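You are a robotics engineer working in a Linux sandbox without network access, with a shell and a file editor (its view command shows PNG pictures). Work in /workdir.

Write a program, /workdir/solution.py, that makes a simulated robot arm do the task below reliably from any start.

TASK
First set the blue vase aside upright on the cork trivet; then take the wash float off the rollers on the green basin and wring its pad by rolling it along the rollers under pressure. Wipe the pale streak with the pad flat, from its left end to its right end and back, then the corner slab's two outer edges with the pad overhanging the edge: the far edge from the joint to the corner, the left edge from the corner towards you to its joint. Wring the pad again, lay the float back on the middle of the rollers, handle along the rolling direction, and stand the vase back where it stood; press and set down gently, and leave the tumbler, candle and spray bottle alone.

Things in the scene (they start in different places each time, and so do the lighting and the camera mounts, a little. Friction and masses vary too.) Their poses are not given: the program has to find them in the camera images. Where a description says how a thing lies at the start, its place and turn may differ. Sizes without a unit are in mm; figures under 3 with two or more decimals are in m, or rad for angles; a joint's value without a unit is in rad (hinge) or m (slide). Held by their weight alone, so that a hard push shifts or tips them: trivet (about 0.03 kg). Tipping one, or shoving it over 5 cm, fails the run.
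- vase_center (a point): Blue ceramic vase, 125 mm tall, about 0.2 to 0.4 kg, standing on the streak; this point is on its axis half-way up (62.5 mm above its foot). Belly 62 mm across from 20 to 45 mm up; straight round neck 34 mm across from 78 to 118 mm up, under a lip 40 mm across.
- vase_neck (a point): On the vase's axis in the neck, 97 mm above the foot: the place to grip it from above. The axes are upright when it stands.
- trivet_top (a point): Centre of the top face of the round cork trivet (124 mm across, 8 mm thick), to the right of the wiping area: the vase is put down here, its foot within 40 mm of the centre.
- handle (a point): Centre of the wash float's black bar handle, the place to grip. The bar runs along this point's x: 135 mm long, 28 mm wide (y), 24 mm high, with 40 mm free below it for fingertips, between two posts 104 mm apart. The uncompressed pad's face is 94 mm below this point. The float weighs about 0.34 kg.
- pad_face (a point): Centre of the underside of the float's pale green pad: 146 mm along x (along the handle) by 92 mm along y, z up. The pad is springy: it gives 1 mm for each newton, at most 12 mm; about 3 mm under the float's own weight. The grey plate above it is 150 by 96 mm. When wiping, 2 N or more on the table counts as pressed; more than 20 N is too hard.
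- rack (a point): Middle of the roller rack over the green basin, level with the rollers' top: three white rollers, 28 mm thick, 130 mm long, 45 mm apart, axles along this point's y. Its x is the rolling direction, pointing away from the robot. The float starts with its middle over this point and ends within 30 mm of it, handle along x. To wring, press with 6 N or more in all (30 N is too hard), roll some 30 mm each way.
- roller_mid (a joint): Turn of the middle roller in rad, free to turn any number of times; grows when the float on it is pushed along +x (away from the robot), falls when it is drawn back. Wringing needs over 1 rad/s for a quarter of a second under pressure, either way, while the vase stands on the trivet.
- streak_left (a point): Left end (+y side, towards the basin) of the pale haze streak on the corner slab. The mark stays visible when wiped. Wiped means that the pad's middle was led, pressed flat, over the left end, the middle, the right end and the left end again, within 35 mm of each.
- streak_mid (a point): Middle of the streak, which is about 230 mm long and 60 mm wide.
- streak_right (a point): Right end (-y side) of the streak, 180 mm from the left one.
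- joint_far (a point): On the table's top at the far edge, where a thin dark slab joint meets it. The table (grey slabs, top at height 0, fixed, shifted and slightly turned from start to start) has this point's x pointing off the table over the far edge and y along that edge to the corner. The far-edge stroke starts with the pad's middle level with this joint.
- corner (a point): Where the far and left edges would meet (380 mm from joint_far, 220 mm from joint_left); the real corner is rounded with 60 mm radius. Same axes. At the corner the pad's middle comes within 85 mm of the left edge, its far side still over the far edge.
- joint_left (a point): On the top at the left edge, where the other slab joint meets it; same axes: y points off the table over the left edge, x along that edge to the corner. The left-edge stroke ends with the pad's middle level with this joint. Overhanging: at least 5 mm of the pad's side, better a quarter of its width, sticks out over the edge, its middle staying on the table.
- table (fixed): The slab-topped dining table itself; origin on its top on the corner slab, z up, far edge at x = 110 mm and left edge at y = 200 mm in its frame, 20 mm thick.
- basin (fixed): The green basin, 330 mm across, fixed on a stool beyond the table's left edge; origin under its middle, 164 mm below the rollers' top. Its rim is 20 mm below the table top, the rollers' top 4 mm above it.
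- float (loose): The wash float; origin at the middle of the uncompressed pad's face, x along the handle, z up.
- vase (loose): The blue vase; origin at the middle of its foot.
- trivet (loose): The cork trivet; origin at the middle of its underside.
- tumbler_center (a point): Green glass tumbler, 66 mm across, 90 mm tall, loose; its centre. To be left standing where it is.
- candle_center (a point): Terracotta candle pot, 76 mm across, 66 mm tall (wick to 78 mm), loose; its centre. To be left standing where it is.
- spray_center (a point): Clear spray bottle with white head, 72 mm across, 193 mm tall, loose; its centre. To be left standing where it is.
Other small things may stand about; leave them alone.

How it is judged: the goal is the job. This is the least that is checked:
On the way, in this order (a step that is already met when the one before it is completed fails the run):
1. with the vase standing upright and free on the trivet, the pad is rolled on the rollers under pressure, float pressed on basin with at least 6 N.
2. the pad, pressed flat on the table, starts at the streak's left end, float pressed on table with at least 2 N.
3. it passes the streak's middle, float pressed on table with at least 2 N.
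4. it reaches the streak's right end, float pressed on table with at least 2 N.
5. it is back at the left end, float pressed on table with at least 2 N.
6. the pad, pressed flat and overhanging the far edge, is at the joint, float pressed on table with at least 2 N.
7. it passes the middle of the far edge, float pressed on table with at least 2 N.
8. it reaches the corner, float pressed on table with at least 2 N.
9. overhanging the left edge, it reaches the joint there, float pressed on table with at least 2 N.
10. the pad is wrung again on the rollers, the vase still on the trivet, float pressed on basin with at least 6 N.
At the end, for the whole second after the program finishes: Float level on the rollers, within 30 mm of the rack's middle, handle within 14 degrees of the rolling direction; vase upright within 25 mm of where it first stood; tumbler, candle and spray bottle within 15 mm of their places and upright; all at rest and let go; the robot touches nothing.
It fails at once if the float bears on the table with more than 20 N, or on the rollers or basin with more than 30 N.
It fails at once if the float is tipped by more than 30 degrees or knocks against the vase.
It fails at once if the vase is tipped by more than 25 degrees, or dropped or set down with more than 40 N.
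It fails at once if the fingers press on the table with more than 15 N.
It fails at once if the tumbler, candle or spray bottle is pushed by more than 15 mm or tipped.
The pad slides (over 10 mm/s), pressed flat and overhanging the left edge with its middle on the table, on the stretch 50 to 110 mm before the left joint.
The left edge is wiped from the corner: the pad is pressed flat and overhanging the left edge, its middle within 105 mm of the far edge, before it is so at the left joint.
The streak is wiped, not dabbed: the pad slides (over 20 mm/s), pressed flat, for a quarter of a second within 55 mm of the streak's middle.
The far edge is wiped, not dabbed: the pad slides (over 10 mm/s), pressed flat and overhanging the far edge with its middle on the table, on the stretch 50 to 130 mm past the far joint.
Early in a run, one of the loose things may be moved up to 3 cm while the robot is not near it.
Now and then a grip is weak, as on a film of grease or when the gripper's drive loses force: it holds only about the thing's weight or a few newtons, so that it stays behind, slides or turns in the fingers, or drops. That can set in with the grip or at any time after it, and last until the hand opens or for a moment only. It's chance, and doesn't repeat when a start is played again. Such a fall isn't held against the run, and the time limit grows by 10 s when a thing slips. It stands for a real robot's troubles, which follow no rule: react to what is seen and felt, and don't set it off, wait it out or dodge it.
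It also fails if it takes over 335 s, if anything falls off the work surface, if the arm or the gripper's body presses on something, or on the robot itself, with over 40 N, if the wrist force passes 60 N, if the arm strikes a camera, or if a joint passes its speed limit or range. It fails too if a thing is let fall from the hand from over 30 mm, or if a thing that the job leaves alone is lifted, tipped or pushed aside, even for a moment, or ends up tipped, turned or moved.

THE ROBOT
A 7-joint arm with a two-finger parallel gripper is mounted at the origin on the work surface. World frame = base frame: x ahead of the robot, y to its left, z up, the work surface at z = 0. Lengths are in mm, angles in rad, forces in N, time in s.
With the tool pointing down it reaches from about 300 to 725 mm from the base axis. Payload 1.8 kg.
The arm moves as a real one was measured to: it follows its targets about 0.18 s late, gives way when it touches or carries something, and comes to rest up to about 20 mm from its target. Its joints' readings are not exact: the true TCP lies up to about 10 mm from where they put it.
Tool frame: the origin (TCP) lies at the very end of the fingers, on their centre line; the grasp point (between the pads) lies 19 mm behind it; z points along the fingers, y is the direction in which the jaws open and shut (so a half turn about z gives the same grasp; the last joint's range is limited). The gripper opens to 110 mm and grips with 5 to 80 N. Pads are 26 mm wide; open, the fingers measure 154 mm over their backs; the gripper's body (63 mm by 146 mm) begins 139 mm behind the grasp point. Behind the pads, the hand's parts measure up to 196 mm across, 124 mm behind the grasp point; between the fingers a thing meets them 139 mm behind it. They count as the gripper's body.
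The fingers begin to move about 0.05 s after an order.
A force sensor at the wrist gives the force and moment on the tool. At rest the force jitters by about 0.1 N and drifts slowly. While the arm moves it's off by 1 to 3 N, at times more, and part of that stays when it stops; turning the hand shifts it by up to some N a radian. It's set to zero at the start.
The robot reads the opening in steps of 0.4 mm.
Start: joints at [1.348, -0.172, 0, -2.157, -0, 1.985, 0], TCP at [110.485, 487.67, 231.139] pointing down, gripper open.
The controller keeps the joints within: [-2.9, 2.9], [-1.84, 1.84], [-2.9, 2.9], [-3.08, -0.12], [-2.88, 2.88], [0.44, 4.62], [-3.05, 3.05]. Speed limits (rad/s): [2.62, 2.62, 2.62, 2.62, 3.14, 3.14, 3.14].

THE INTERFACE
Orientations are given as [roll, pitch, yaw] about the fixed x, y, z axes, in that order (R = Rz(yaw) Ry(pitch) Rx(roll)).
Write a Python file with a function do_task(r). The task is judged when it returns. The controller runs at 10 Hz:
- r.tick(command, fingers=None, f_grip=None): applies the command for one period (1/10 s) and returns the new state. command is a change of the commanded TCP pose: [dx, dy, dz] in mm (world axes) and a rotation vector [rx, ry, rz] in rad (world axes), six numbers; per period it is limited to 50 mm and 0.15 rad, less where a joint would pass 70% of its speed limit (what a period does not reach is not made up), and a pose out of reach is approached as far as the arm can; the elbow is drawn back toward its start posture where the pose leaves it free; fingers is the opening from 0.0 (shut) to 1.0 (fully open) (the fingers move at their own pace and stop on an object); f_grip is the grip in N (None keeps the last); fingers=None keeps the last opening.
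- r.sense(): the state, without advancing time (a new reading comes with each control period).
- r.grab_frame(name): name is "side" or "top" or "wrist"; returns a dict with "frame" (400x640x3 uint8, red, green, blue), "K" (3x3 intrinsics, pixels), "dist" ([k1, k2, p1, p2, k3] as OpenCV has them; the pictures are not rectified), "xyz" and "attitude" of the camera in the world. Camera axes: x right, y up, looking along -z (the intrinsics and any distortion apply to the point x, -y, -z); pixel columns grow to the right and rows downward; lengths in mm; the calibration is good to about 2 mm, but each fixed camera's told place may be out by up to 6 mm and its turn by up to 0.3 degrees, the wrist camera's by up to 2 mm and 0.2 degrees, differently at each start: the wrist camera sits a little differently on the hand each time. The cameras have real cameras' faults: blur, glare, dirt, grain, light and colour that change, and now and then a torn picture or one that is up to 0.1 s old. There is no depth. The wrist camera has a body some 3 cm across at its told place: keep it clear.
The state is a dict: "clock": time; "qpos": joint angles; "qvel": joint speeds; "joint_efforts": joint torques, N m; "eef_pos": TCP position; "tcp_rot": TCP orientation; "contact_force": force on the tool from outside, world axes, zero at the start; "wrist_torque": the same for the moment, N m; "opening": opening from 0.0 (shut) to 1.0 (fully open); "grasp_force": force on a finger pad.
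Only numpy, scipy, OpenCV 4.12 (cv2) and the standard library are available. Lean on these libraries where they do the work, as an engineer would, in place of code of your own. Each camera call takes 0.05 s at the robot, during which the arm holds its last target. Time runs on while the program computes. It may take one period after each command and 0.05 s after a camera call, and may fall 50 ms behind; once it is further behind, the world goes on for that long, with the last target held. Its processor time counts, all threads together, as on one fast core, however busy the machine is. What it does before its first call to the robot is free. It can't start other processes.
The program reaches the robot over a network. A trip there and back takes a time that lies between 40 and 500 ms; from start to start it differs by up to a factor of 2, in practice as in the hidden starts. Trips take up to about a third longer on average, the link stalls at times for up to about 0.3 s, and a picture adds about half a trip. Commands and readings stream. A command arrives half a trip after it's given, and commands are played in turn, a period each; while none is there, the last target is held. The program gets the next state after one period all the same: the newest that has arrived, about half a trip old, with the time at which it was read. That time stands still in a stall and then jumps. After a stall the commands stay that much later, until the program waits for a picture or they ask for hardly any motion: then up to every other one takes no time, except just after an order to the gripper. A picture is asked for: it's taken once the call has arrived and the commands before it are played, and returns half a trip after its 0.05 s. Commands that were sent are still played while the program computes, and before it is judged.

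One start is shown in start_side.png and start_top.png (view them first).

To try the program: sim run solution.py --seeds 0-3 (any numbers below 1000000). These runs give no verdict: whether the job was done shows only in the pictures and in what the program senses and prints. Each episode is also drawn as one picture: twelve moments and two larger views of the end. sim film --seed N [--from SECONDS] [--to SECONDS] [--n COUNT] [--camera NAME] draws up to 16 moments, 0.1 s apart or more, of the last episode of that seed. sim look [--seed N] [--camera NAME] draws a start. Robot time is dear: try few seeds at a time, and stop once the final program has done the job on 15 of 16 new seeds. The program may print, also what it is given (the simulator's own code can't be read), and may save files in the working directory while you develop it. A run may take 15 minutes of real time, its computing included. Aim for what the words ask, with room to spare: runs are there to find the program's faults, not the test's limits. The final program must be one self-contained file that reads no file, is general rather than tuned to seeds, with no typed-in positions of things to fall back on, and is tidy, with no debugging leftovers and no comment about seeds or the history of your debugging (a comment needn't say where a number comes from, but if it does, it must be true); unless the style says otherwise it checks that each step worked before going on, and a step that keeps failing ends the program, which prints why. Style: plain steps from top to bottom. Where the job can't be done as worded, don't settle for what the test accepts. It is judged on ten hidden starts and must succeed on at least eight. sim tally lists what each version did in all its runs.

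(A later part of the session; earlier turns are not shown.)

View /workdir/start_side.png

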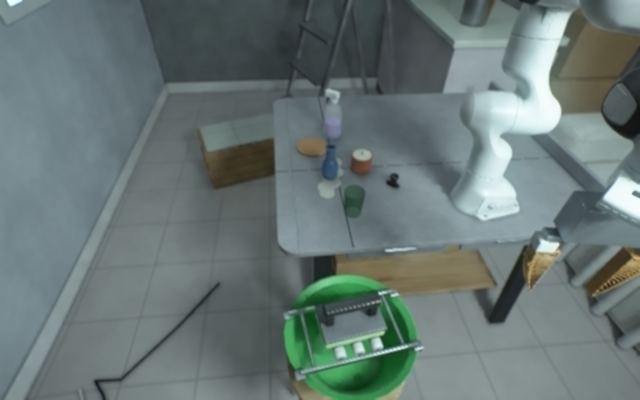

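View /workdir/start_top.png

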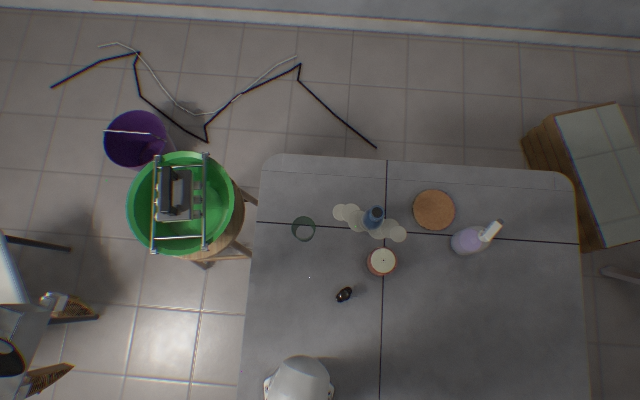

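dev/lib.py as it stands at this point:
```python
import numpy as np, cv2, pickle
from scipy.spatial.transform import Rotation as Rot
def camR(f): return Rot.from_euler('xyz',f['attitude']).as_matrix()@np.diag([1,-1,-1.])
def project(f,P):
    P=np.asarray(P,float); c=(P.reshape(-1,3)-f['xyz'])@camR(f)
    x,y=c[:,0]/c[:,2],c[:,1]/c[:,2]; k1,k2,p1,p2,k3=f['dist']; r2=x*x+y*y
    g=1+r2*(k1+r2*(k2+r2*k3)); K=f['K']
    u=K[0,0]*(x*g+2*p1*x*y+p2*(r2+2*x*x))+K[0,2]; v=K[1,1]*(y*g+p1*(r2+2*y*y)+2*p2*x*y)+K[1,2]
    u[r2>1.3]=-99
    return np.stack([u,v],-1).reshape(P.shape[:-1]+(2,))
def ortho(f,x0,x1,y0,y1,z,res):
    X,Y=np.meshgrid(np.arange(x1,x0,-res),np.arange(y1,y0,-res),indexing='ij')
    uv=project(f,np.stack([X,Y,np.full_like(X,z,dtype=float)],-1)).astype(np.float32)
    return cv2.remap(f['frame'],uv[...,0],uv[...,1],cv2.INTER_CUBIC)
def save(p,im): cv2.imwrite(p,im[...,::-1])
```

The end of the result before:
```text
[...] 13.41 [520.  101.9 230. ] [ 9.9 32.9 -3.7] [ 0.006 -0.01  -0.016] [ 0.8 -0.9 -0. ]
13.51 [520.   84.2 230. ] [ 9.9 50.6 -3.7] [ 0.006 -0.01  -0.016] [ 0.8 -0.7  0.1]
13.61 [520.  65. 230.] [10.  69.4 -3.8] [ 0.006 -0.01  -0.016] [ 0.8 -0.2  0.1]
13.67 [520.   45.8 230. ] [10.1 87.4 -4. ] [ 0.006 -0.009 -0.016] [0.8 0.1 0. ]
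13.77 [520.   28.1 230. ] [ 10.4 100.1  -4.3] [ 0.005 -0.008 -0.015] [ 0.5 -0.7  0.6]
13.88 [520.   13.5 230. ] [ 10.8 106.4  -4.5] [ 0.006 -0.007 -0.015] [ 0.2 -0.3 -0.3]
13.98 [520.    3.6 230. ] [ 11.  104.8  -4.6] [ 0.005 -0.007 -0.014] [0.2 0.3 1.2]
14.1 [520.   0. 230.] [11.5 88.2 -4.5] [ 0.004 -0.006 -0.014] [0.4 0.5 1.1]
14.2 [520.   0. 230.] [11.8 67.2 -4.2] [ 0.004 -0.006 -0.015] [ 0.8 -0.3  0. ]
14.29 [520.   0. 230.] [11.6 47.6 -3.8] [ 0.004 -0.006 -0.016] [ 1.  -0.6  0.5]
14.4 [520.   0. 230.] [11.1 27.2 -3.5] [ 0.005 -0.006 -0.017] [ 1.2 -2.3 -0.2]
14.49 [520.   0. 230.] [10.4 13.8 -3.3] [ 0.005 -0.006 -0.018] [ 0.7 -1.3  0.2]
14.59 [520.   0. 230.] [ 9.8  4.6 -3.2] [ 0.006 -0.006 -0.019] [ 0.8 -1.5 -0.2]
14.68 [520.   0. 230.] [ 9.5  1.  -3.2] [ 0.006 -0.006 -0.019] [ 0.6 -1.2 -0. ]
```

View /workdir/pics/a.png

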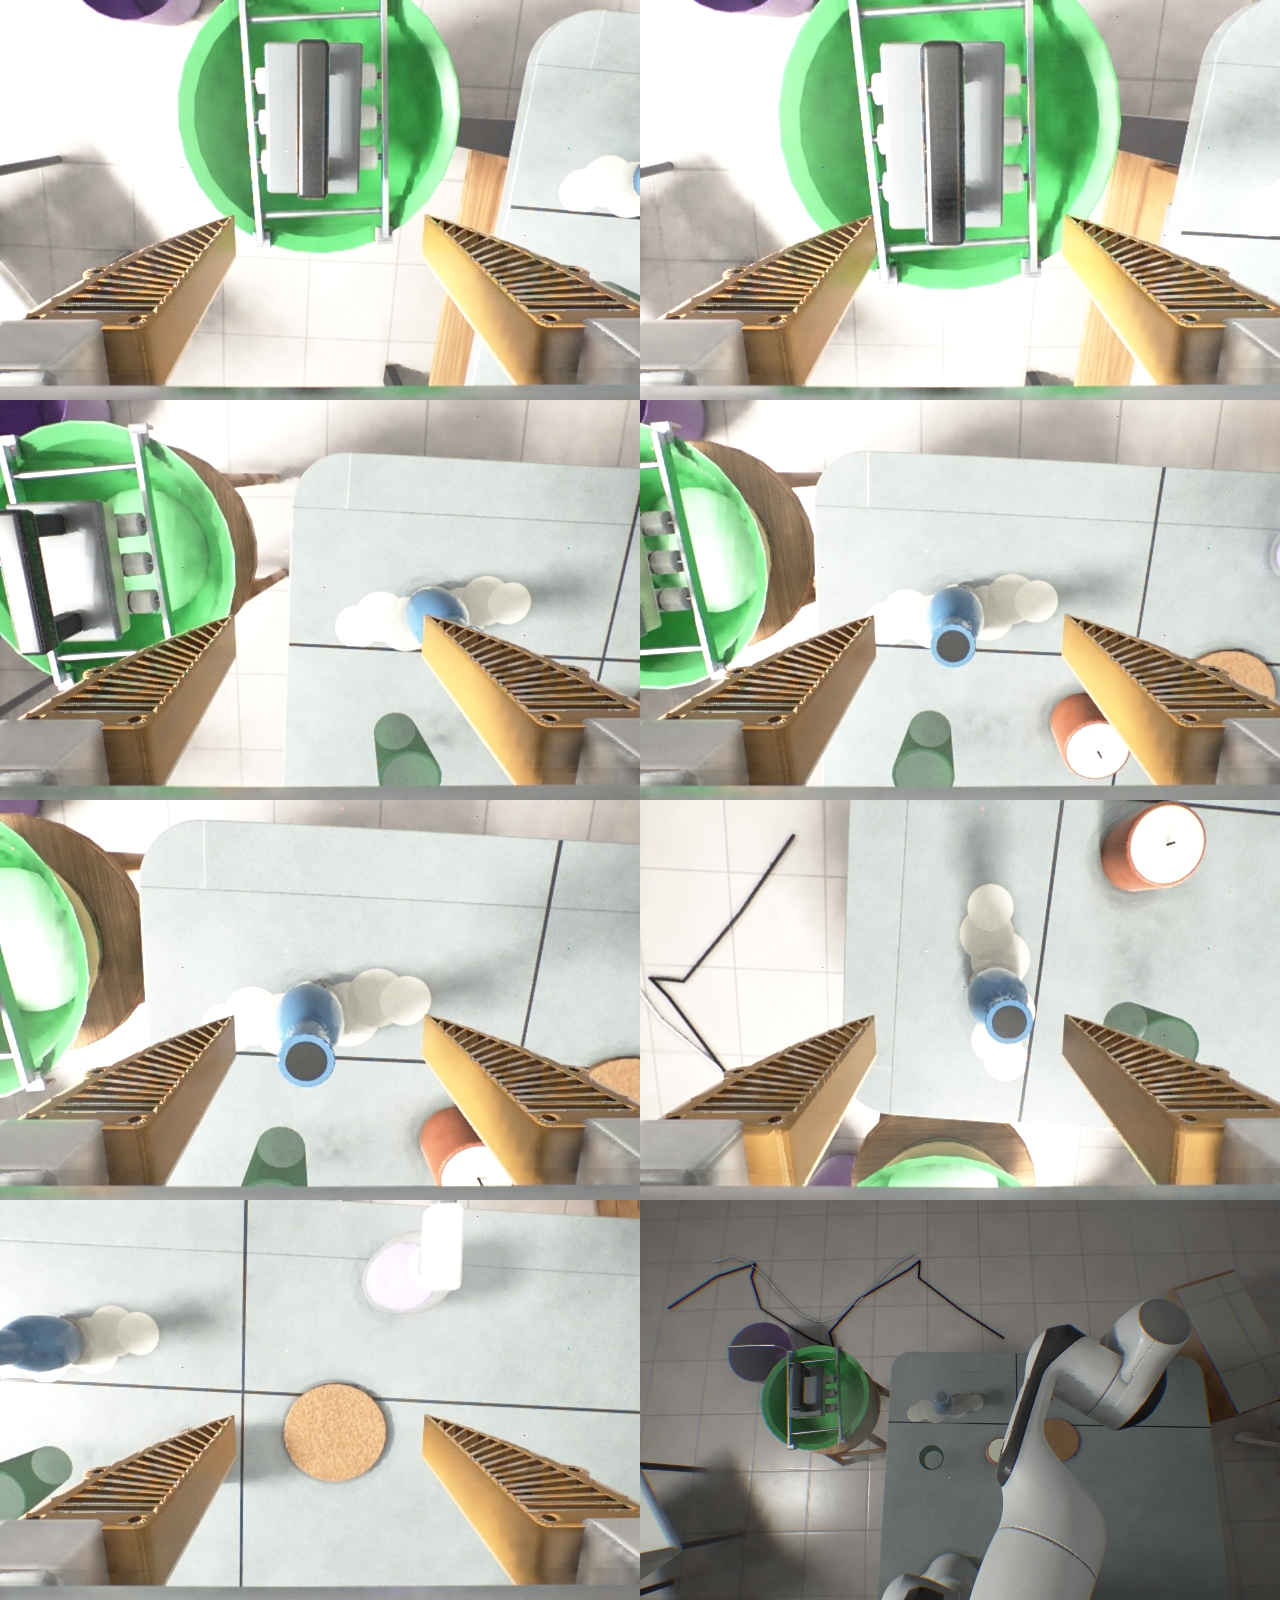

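```bash
cd /workdir; cat > dev/probe2.py <<'E'
import numpy as np, pickle, time, os
from scipy.spatial.transform import Rotation as Rot
def do_task(r):
    s=r.sense(); frames=[]
    C={'p':s['eef_pos'].copy(),'R':Rot.from_euler('xyz',s['tcp_rot'])}
    def tick(p,R,**k):
        d=np.r_[p-C['p'],(R*C['R'].inv()).as_rotvec()]; C['p']=p.copy(); C['R']=R
        return r.tick(d,**k)
    def move(p,yaw,v=300,hold=5):
        p=np.array(p,float); R=Rot.from_euler('xyz',[np.pi,0,yaw]); p0,R0=C['p'].copy(),C['R']
        rv=(R*R0.inv()).as_rotvec(); T=max(np.linalg.norm(p-p0)/v,np.linalg.norm(rv)/.9,.4)*1.5
        n=int(T*10)+1
        for i in range(1,n+1):
            u=i/n; u=u*u*(3-2*u); tick(p0+u*(p-p0),Rot.from_rotvec(rv*u)*R0)
        for i in range(hold): s=tick(p,R)
    def snap(*names):
        for n in names: frames.append((n,r.grab_frame(n),r.sense()))
    snap('top','side')
    move([440,400,240],0); snap('wrist','top')
    move([450,0,240],0); snap('wrist')
    import hashlib
    n=hashlib.md5(frames[0][1]['xyz'].tobytes()).hexdigest()[:6]
    pickle.dump(frames,open(f'/workdir/data/p2_{n}.pkl','wb')); print('saved',n)
E
sim run dev/probe2.py --seeds 1-14 | grep -E "seed.*ran|saved"
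cat > dev/v2.py <<'E'
import sys,glob; sys.path.insert(0,'/workdir/dev')
from lib import *
D=[pickle.load(open(p,'rb')) for p in sorted(glob.glob('/workdir/data/p2_*'))]
def grid(ims,n):
    while len(ims)%n: ims.append(ims[0]*0)
    return np.vstack([np.hstack(ims[i:i+n]) for i in range(0,len(ims),n)])
save('/workdir/pics/a.png',grid([ortho(d[0][1],150,750,-550,650,0,2.0) for d in D],3))
save('/workdir/pics/b.png',grid([cv2.resize(d[2][1]['frame'],None,fx=.75,fy=.75,interpolation=cv2.INTER_AREA) for d in D],4))
save('/workdir/pics/c.png',grid([cv2.resize(d[4][1]['frame'],None,fx=.75,fy=.75,interpolation=cv2.INTER_AREA) for d in D],4))
E
python3 dev/v2.py
```

View /workdir/pics/a.png

View /workdir/pics/b.png

View /workdir/pics/c.png

```text
seed 1: ran (8.49 s)
    saved 79396d
seed 2: ran (8.91 s)
    saved 0feb15
seed 3: ran (9.12 s)
    saved 56ad34
seed 4: ran (8.79 s)
    saved e3219b
seed 5: ran (9.39 s)
    saved cbc4d8
seed 6: ran (8.72 s)
    saved 0313c7
seed 7: ran (9.46 s)
    saved 3f8f14
seed 8: ran (9.16 s)
    saved d8bc51
seed 9: ran (9.62 s)
    saved 4b8201
seed 10: ran (10.05 s)
    saved c00b42
seed 11: ran (9.6 s)
    saved 7e3475
seed 12: ran (10.05 s)
    saved 714311
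seed 13: ran (9.73 s)
    saved b1ca4d
seed 14: ran (8.61 s)
    saved b3eb4d
```

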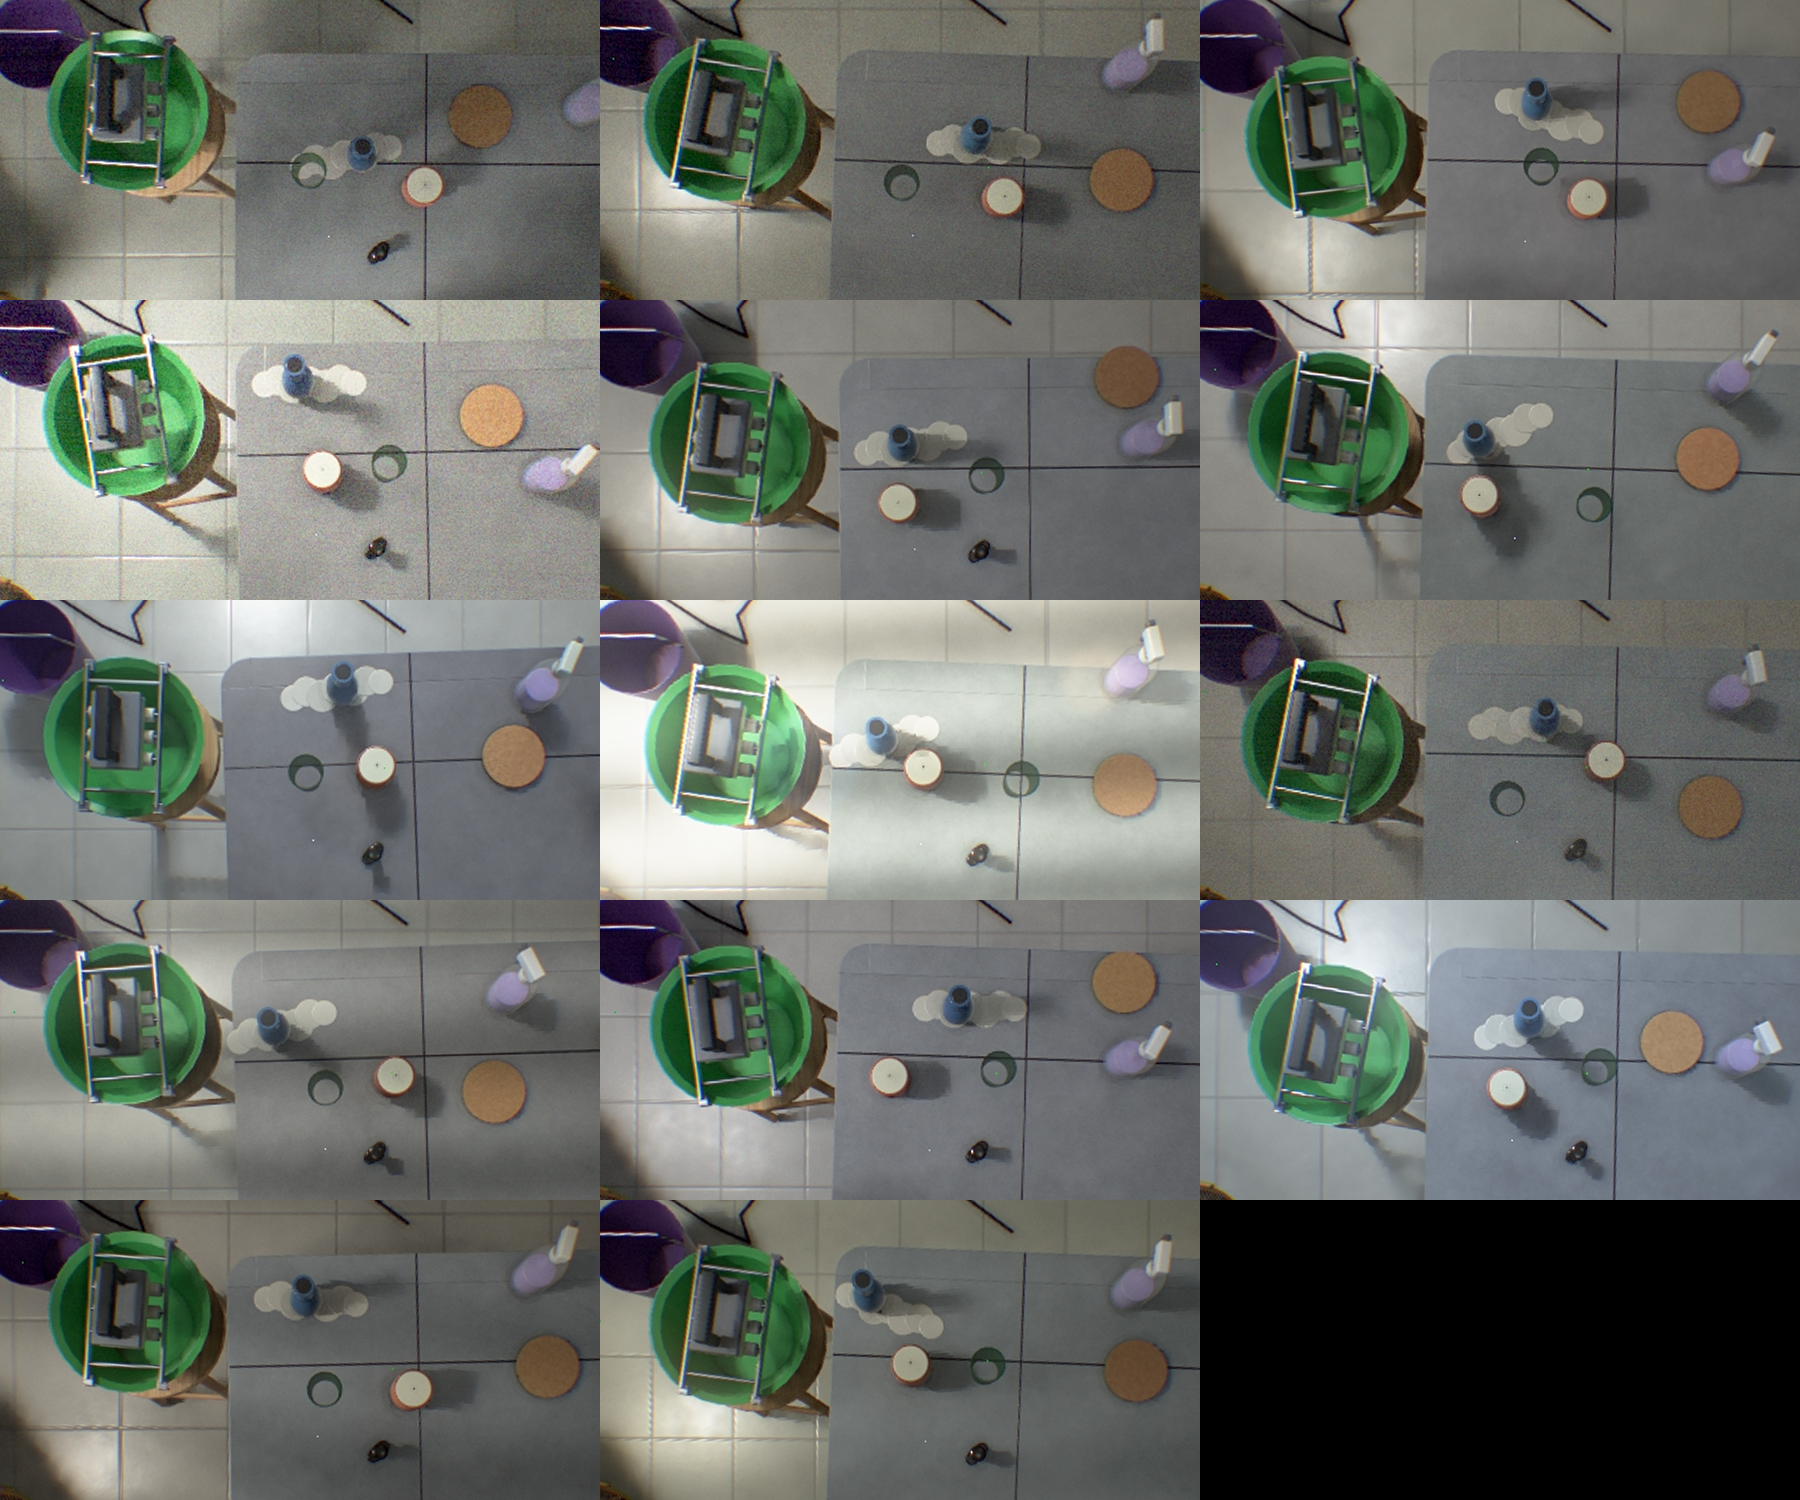

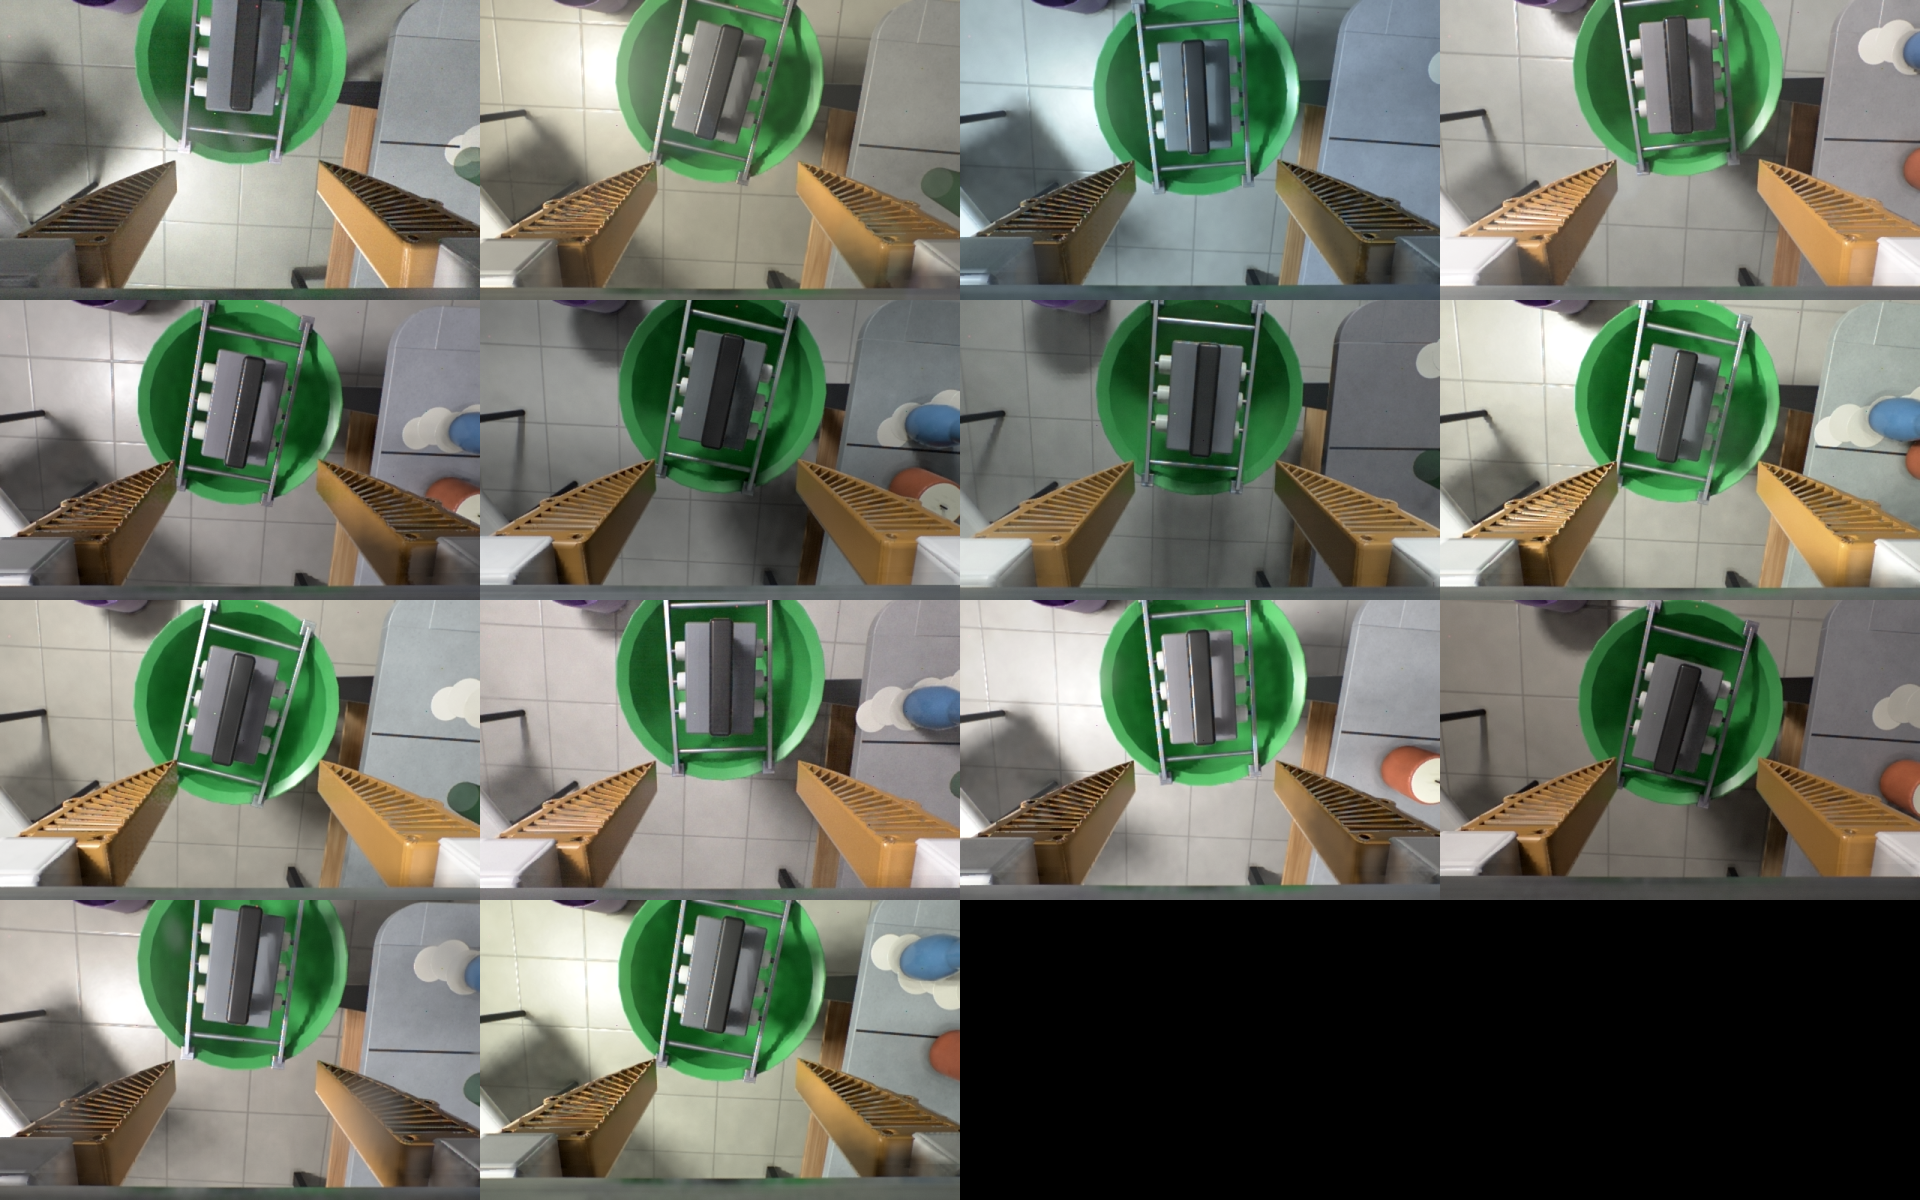

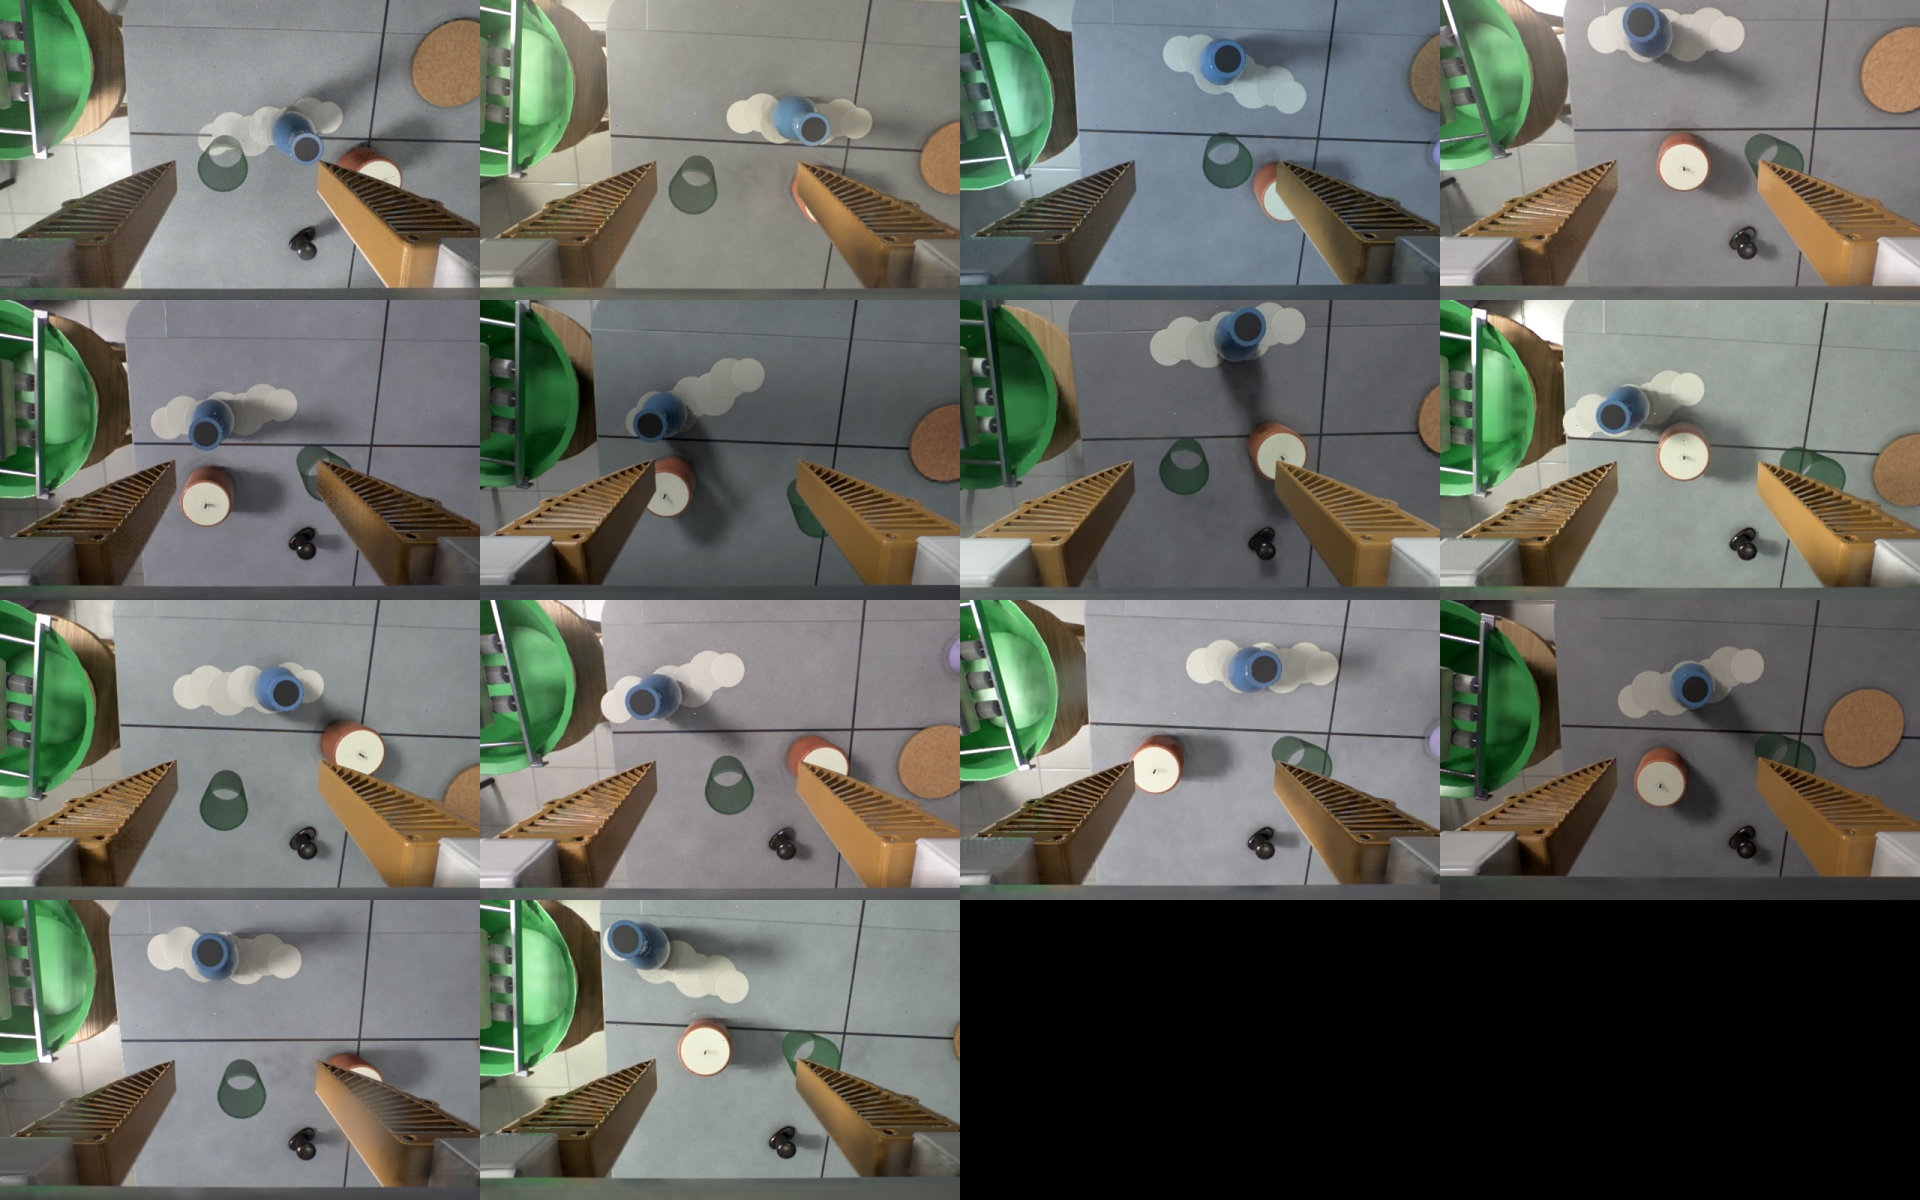

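```bash
cd /workdir; cat > dev/v3.py <<'E'
import sys,glob; sys.path.insert(0,'/workdir/dev')
from lib import *
D=[pickle.load(open(p,'rb')) for p in sorted(glob.glob('/workdir/data/p2_*'))]
def grid(ims,n):
    while len(ims)%n: ims.append(ims[0]*0)
    return np.vstack([np.hstack(ims[i:i+n]) for i in range(0,len(ims),n)])
def ticks(im):
    im=im.copy()
    for k in range(0,im.shape[0],20):
        cv2.line(im,(0,k),(8 if k%100 else 20,k),(255,0,0)); cv2.line(im,(k,0),(k,8 if k%100 else 20),(255,0,0))
    return im
save('/workdir/pics/a.png',grid([ticks(ortho(D[9][2][1],320,720,200,600,-10,.5)),ticks(ortho(D[9][2][1],320,720,200,600,107,.5)),ticks(ortho(D[2][4][1],300,700,-250,150,0,.5)),ticks(ortho(D[8][4][1],300,700,-250,150,0,.5))],2))
save('/workdir/pics/b.png',grid([ortho(d[3][1],150,750,-550,650,0,2.0) for d in D],3))
E
python3 dev/v3.py
```

View /workdir/pics/a.png

View /workdir/pics/b.png

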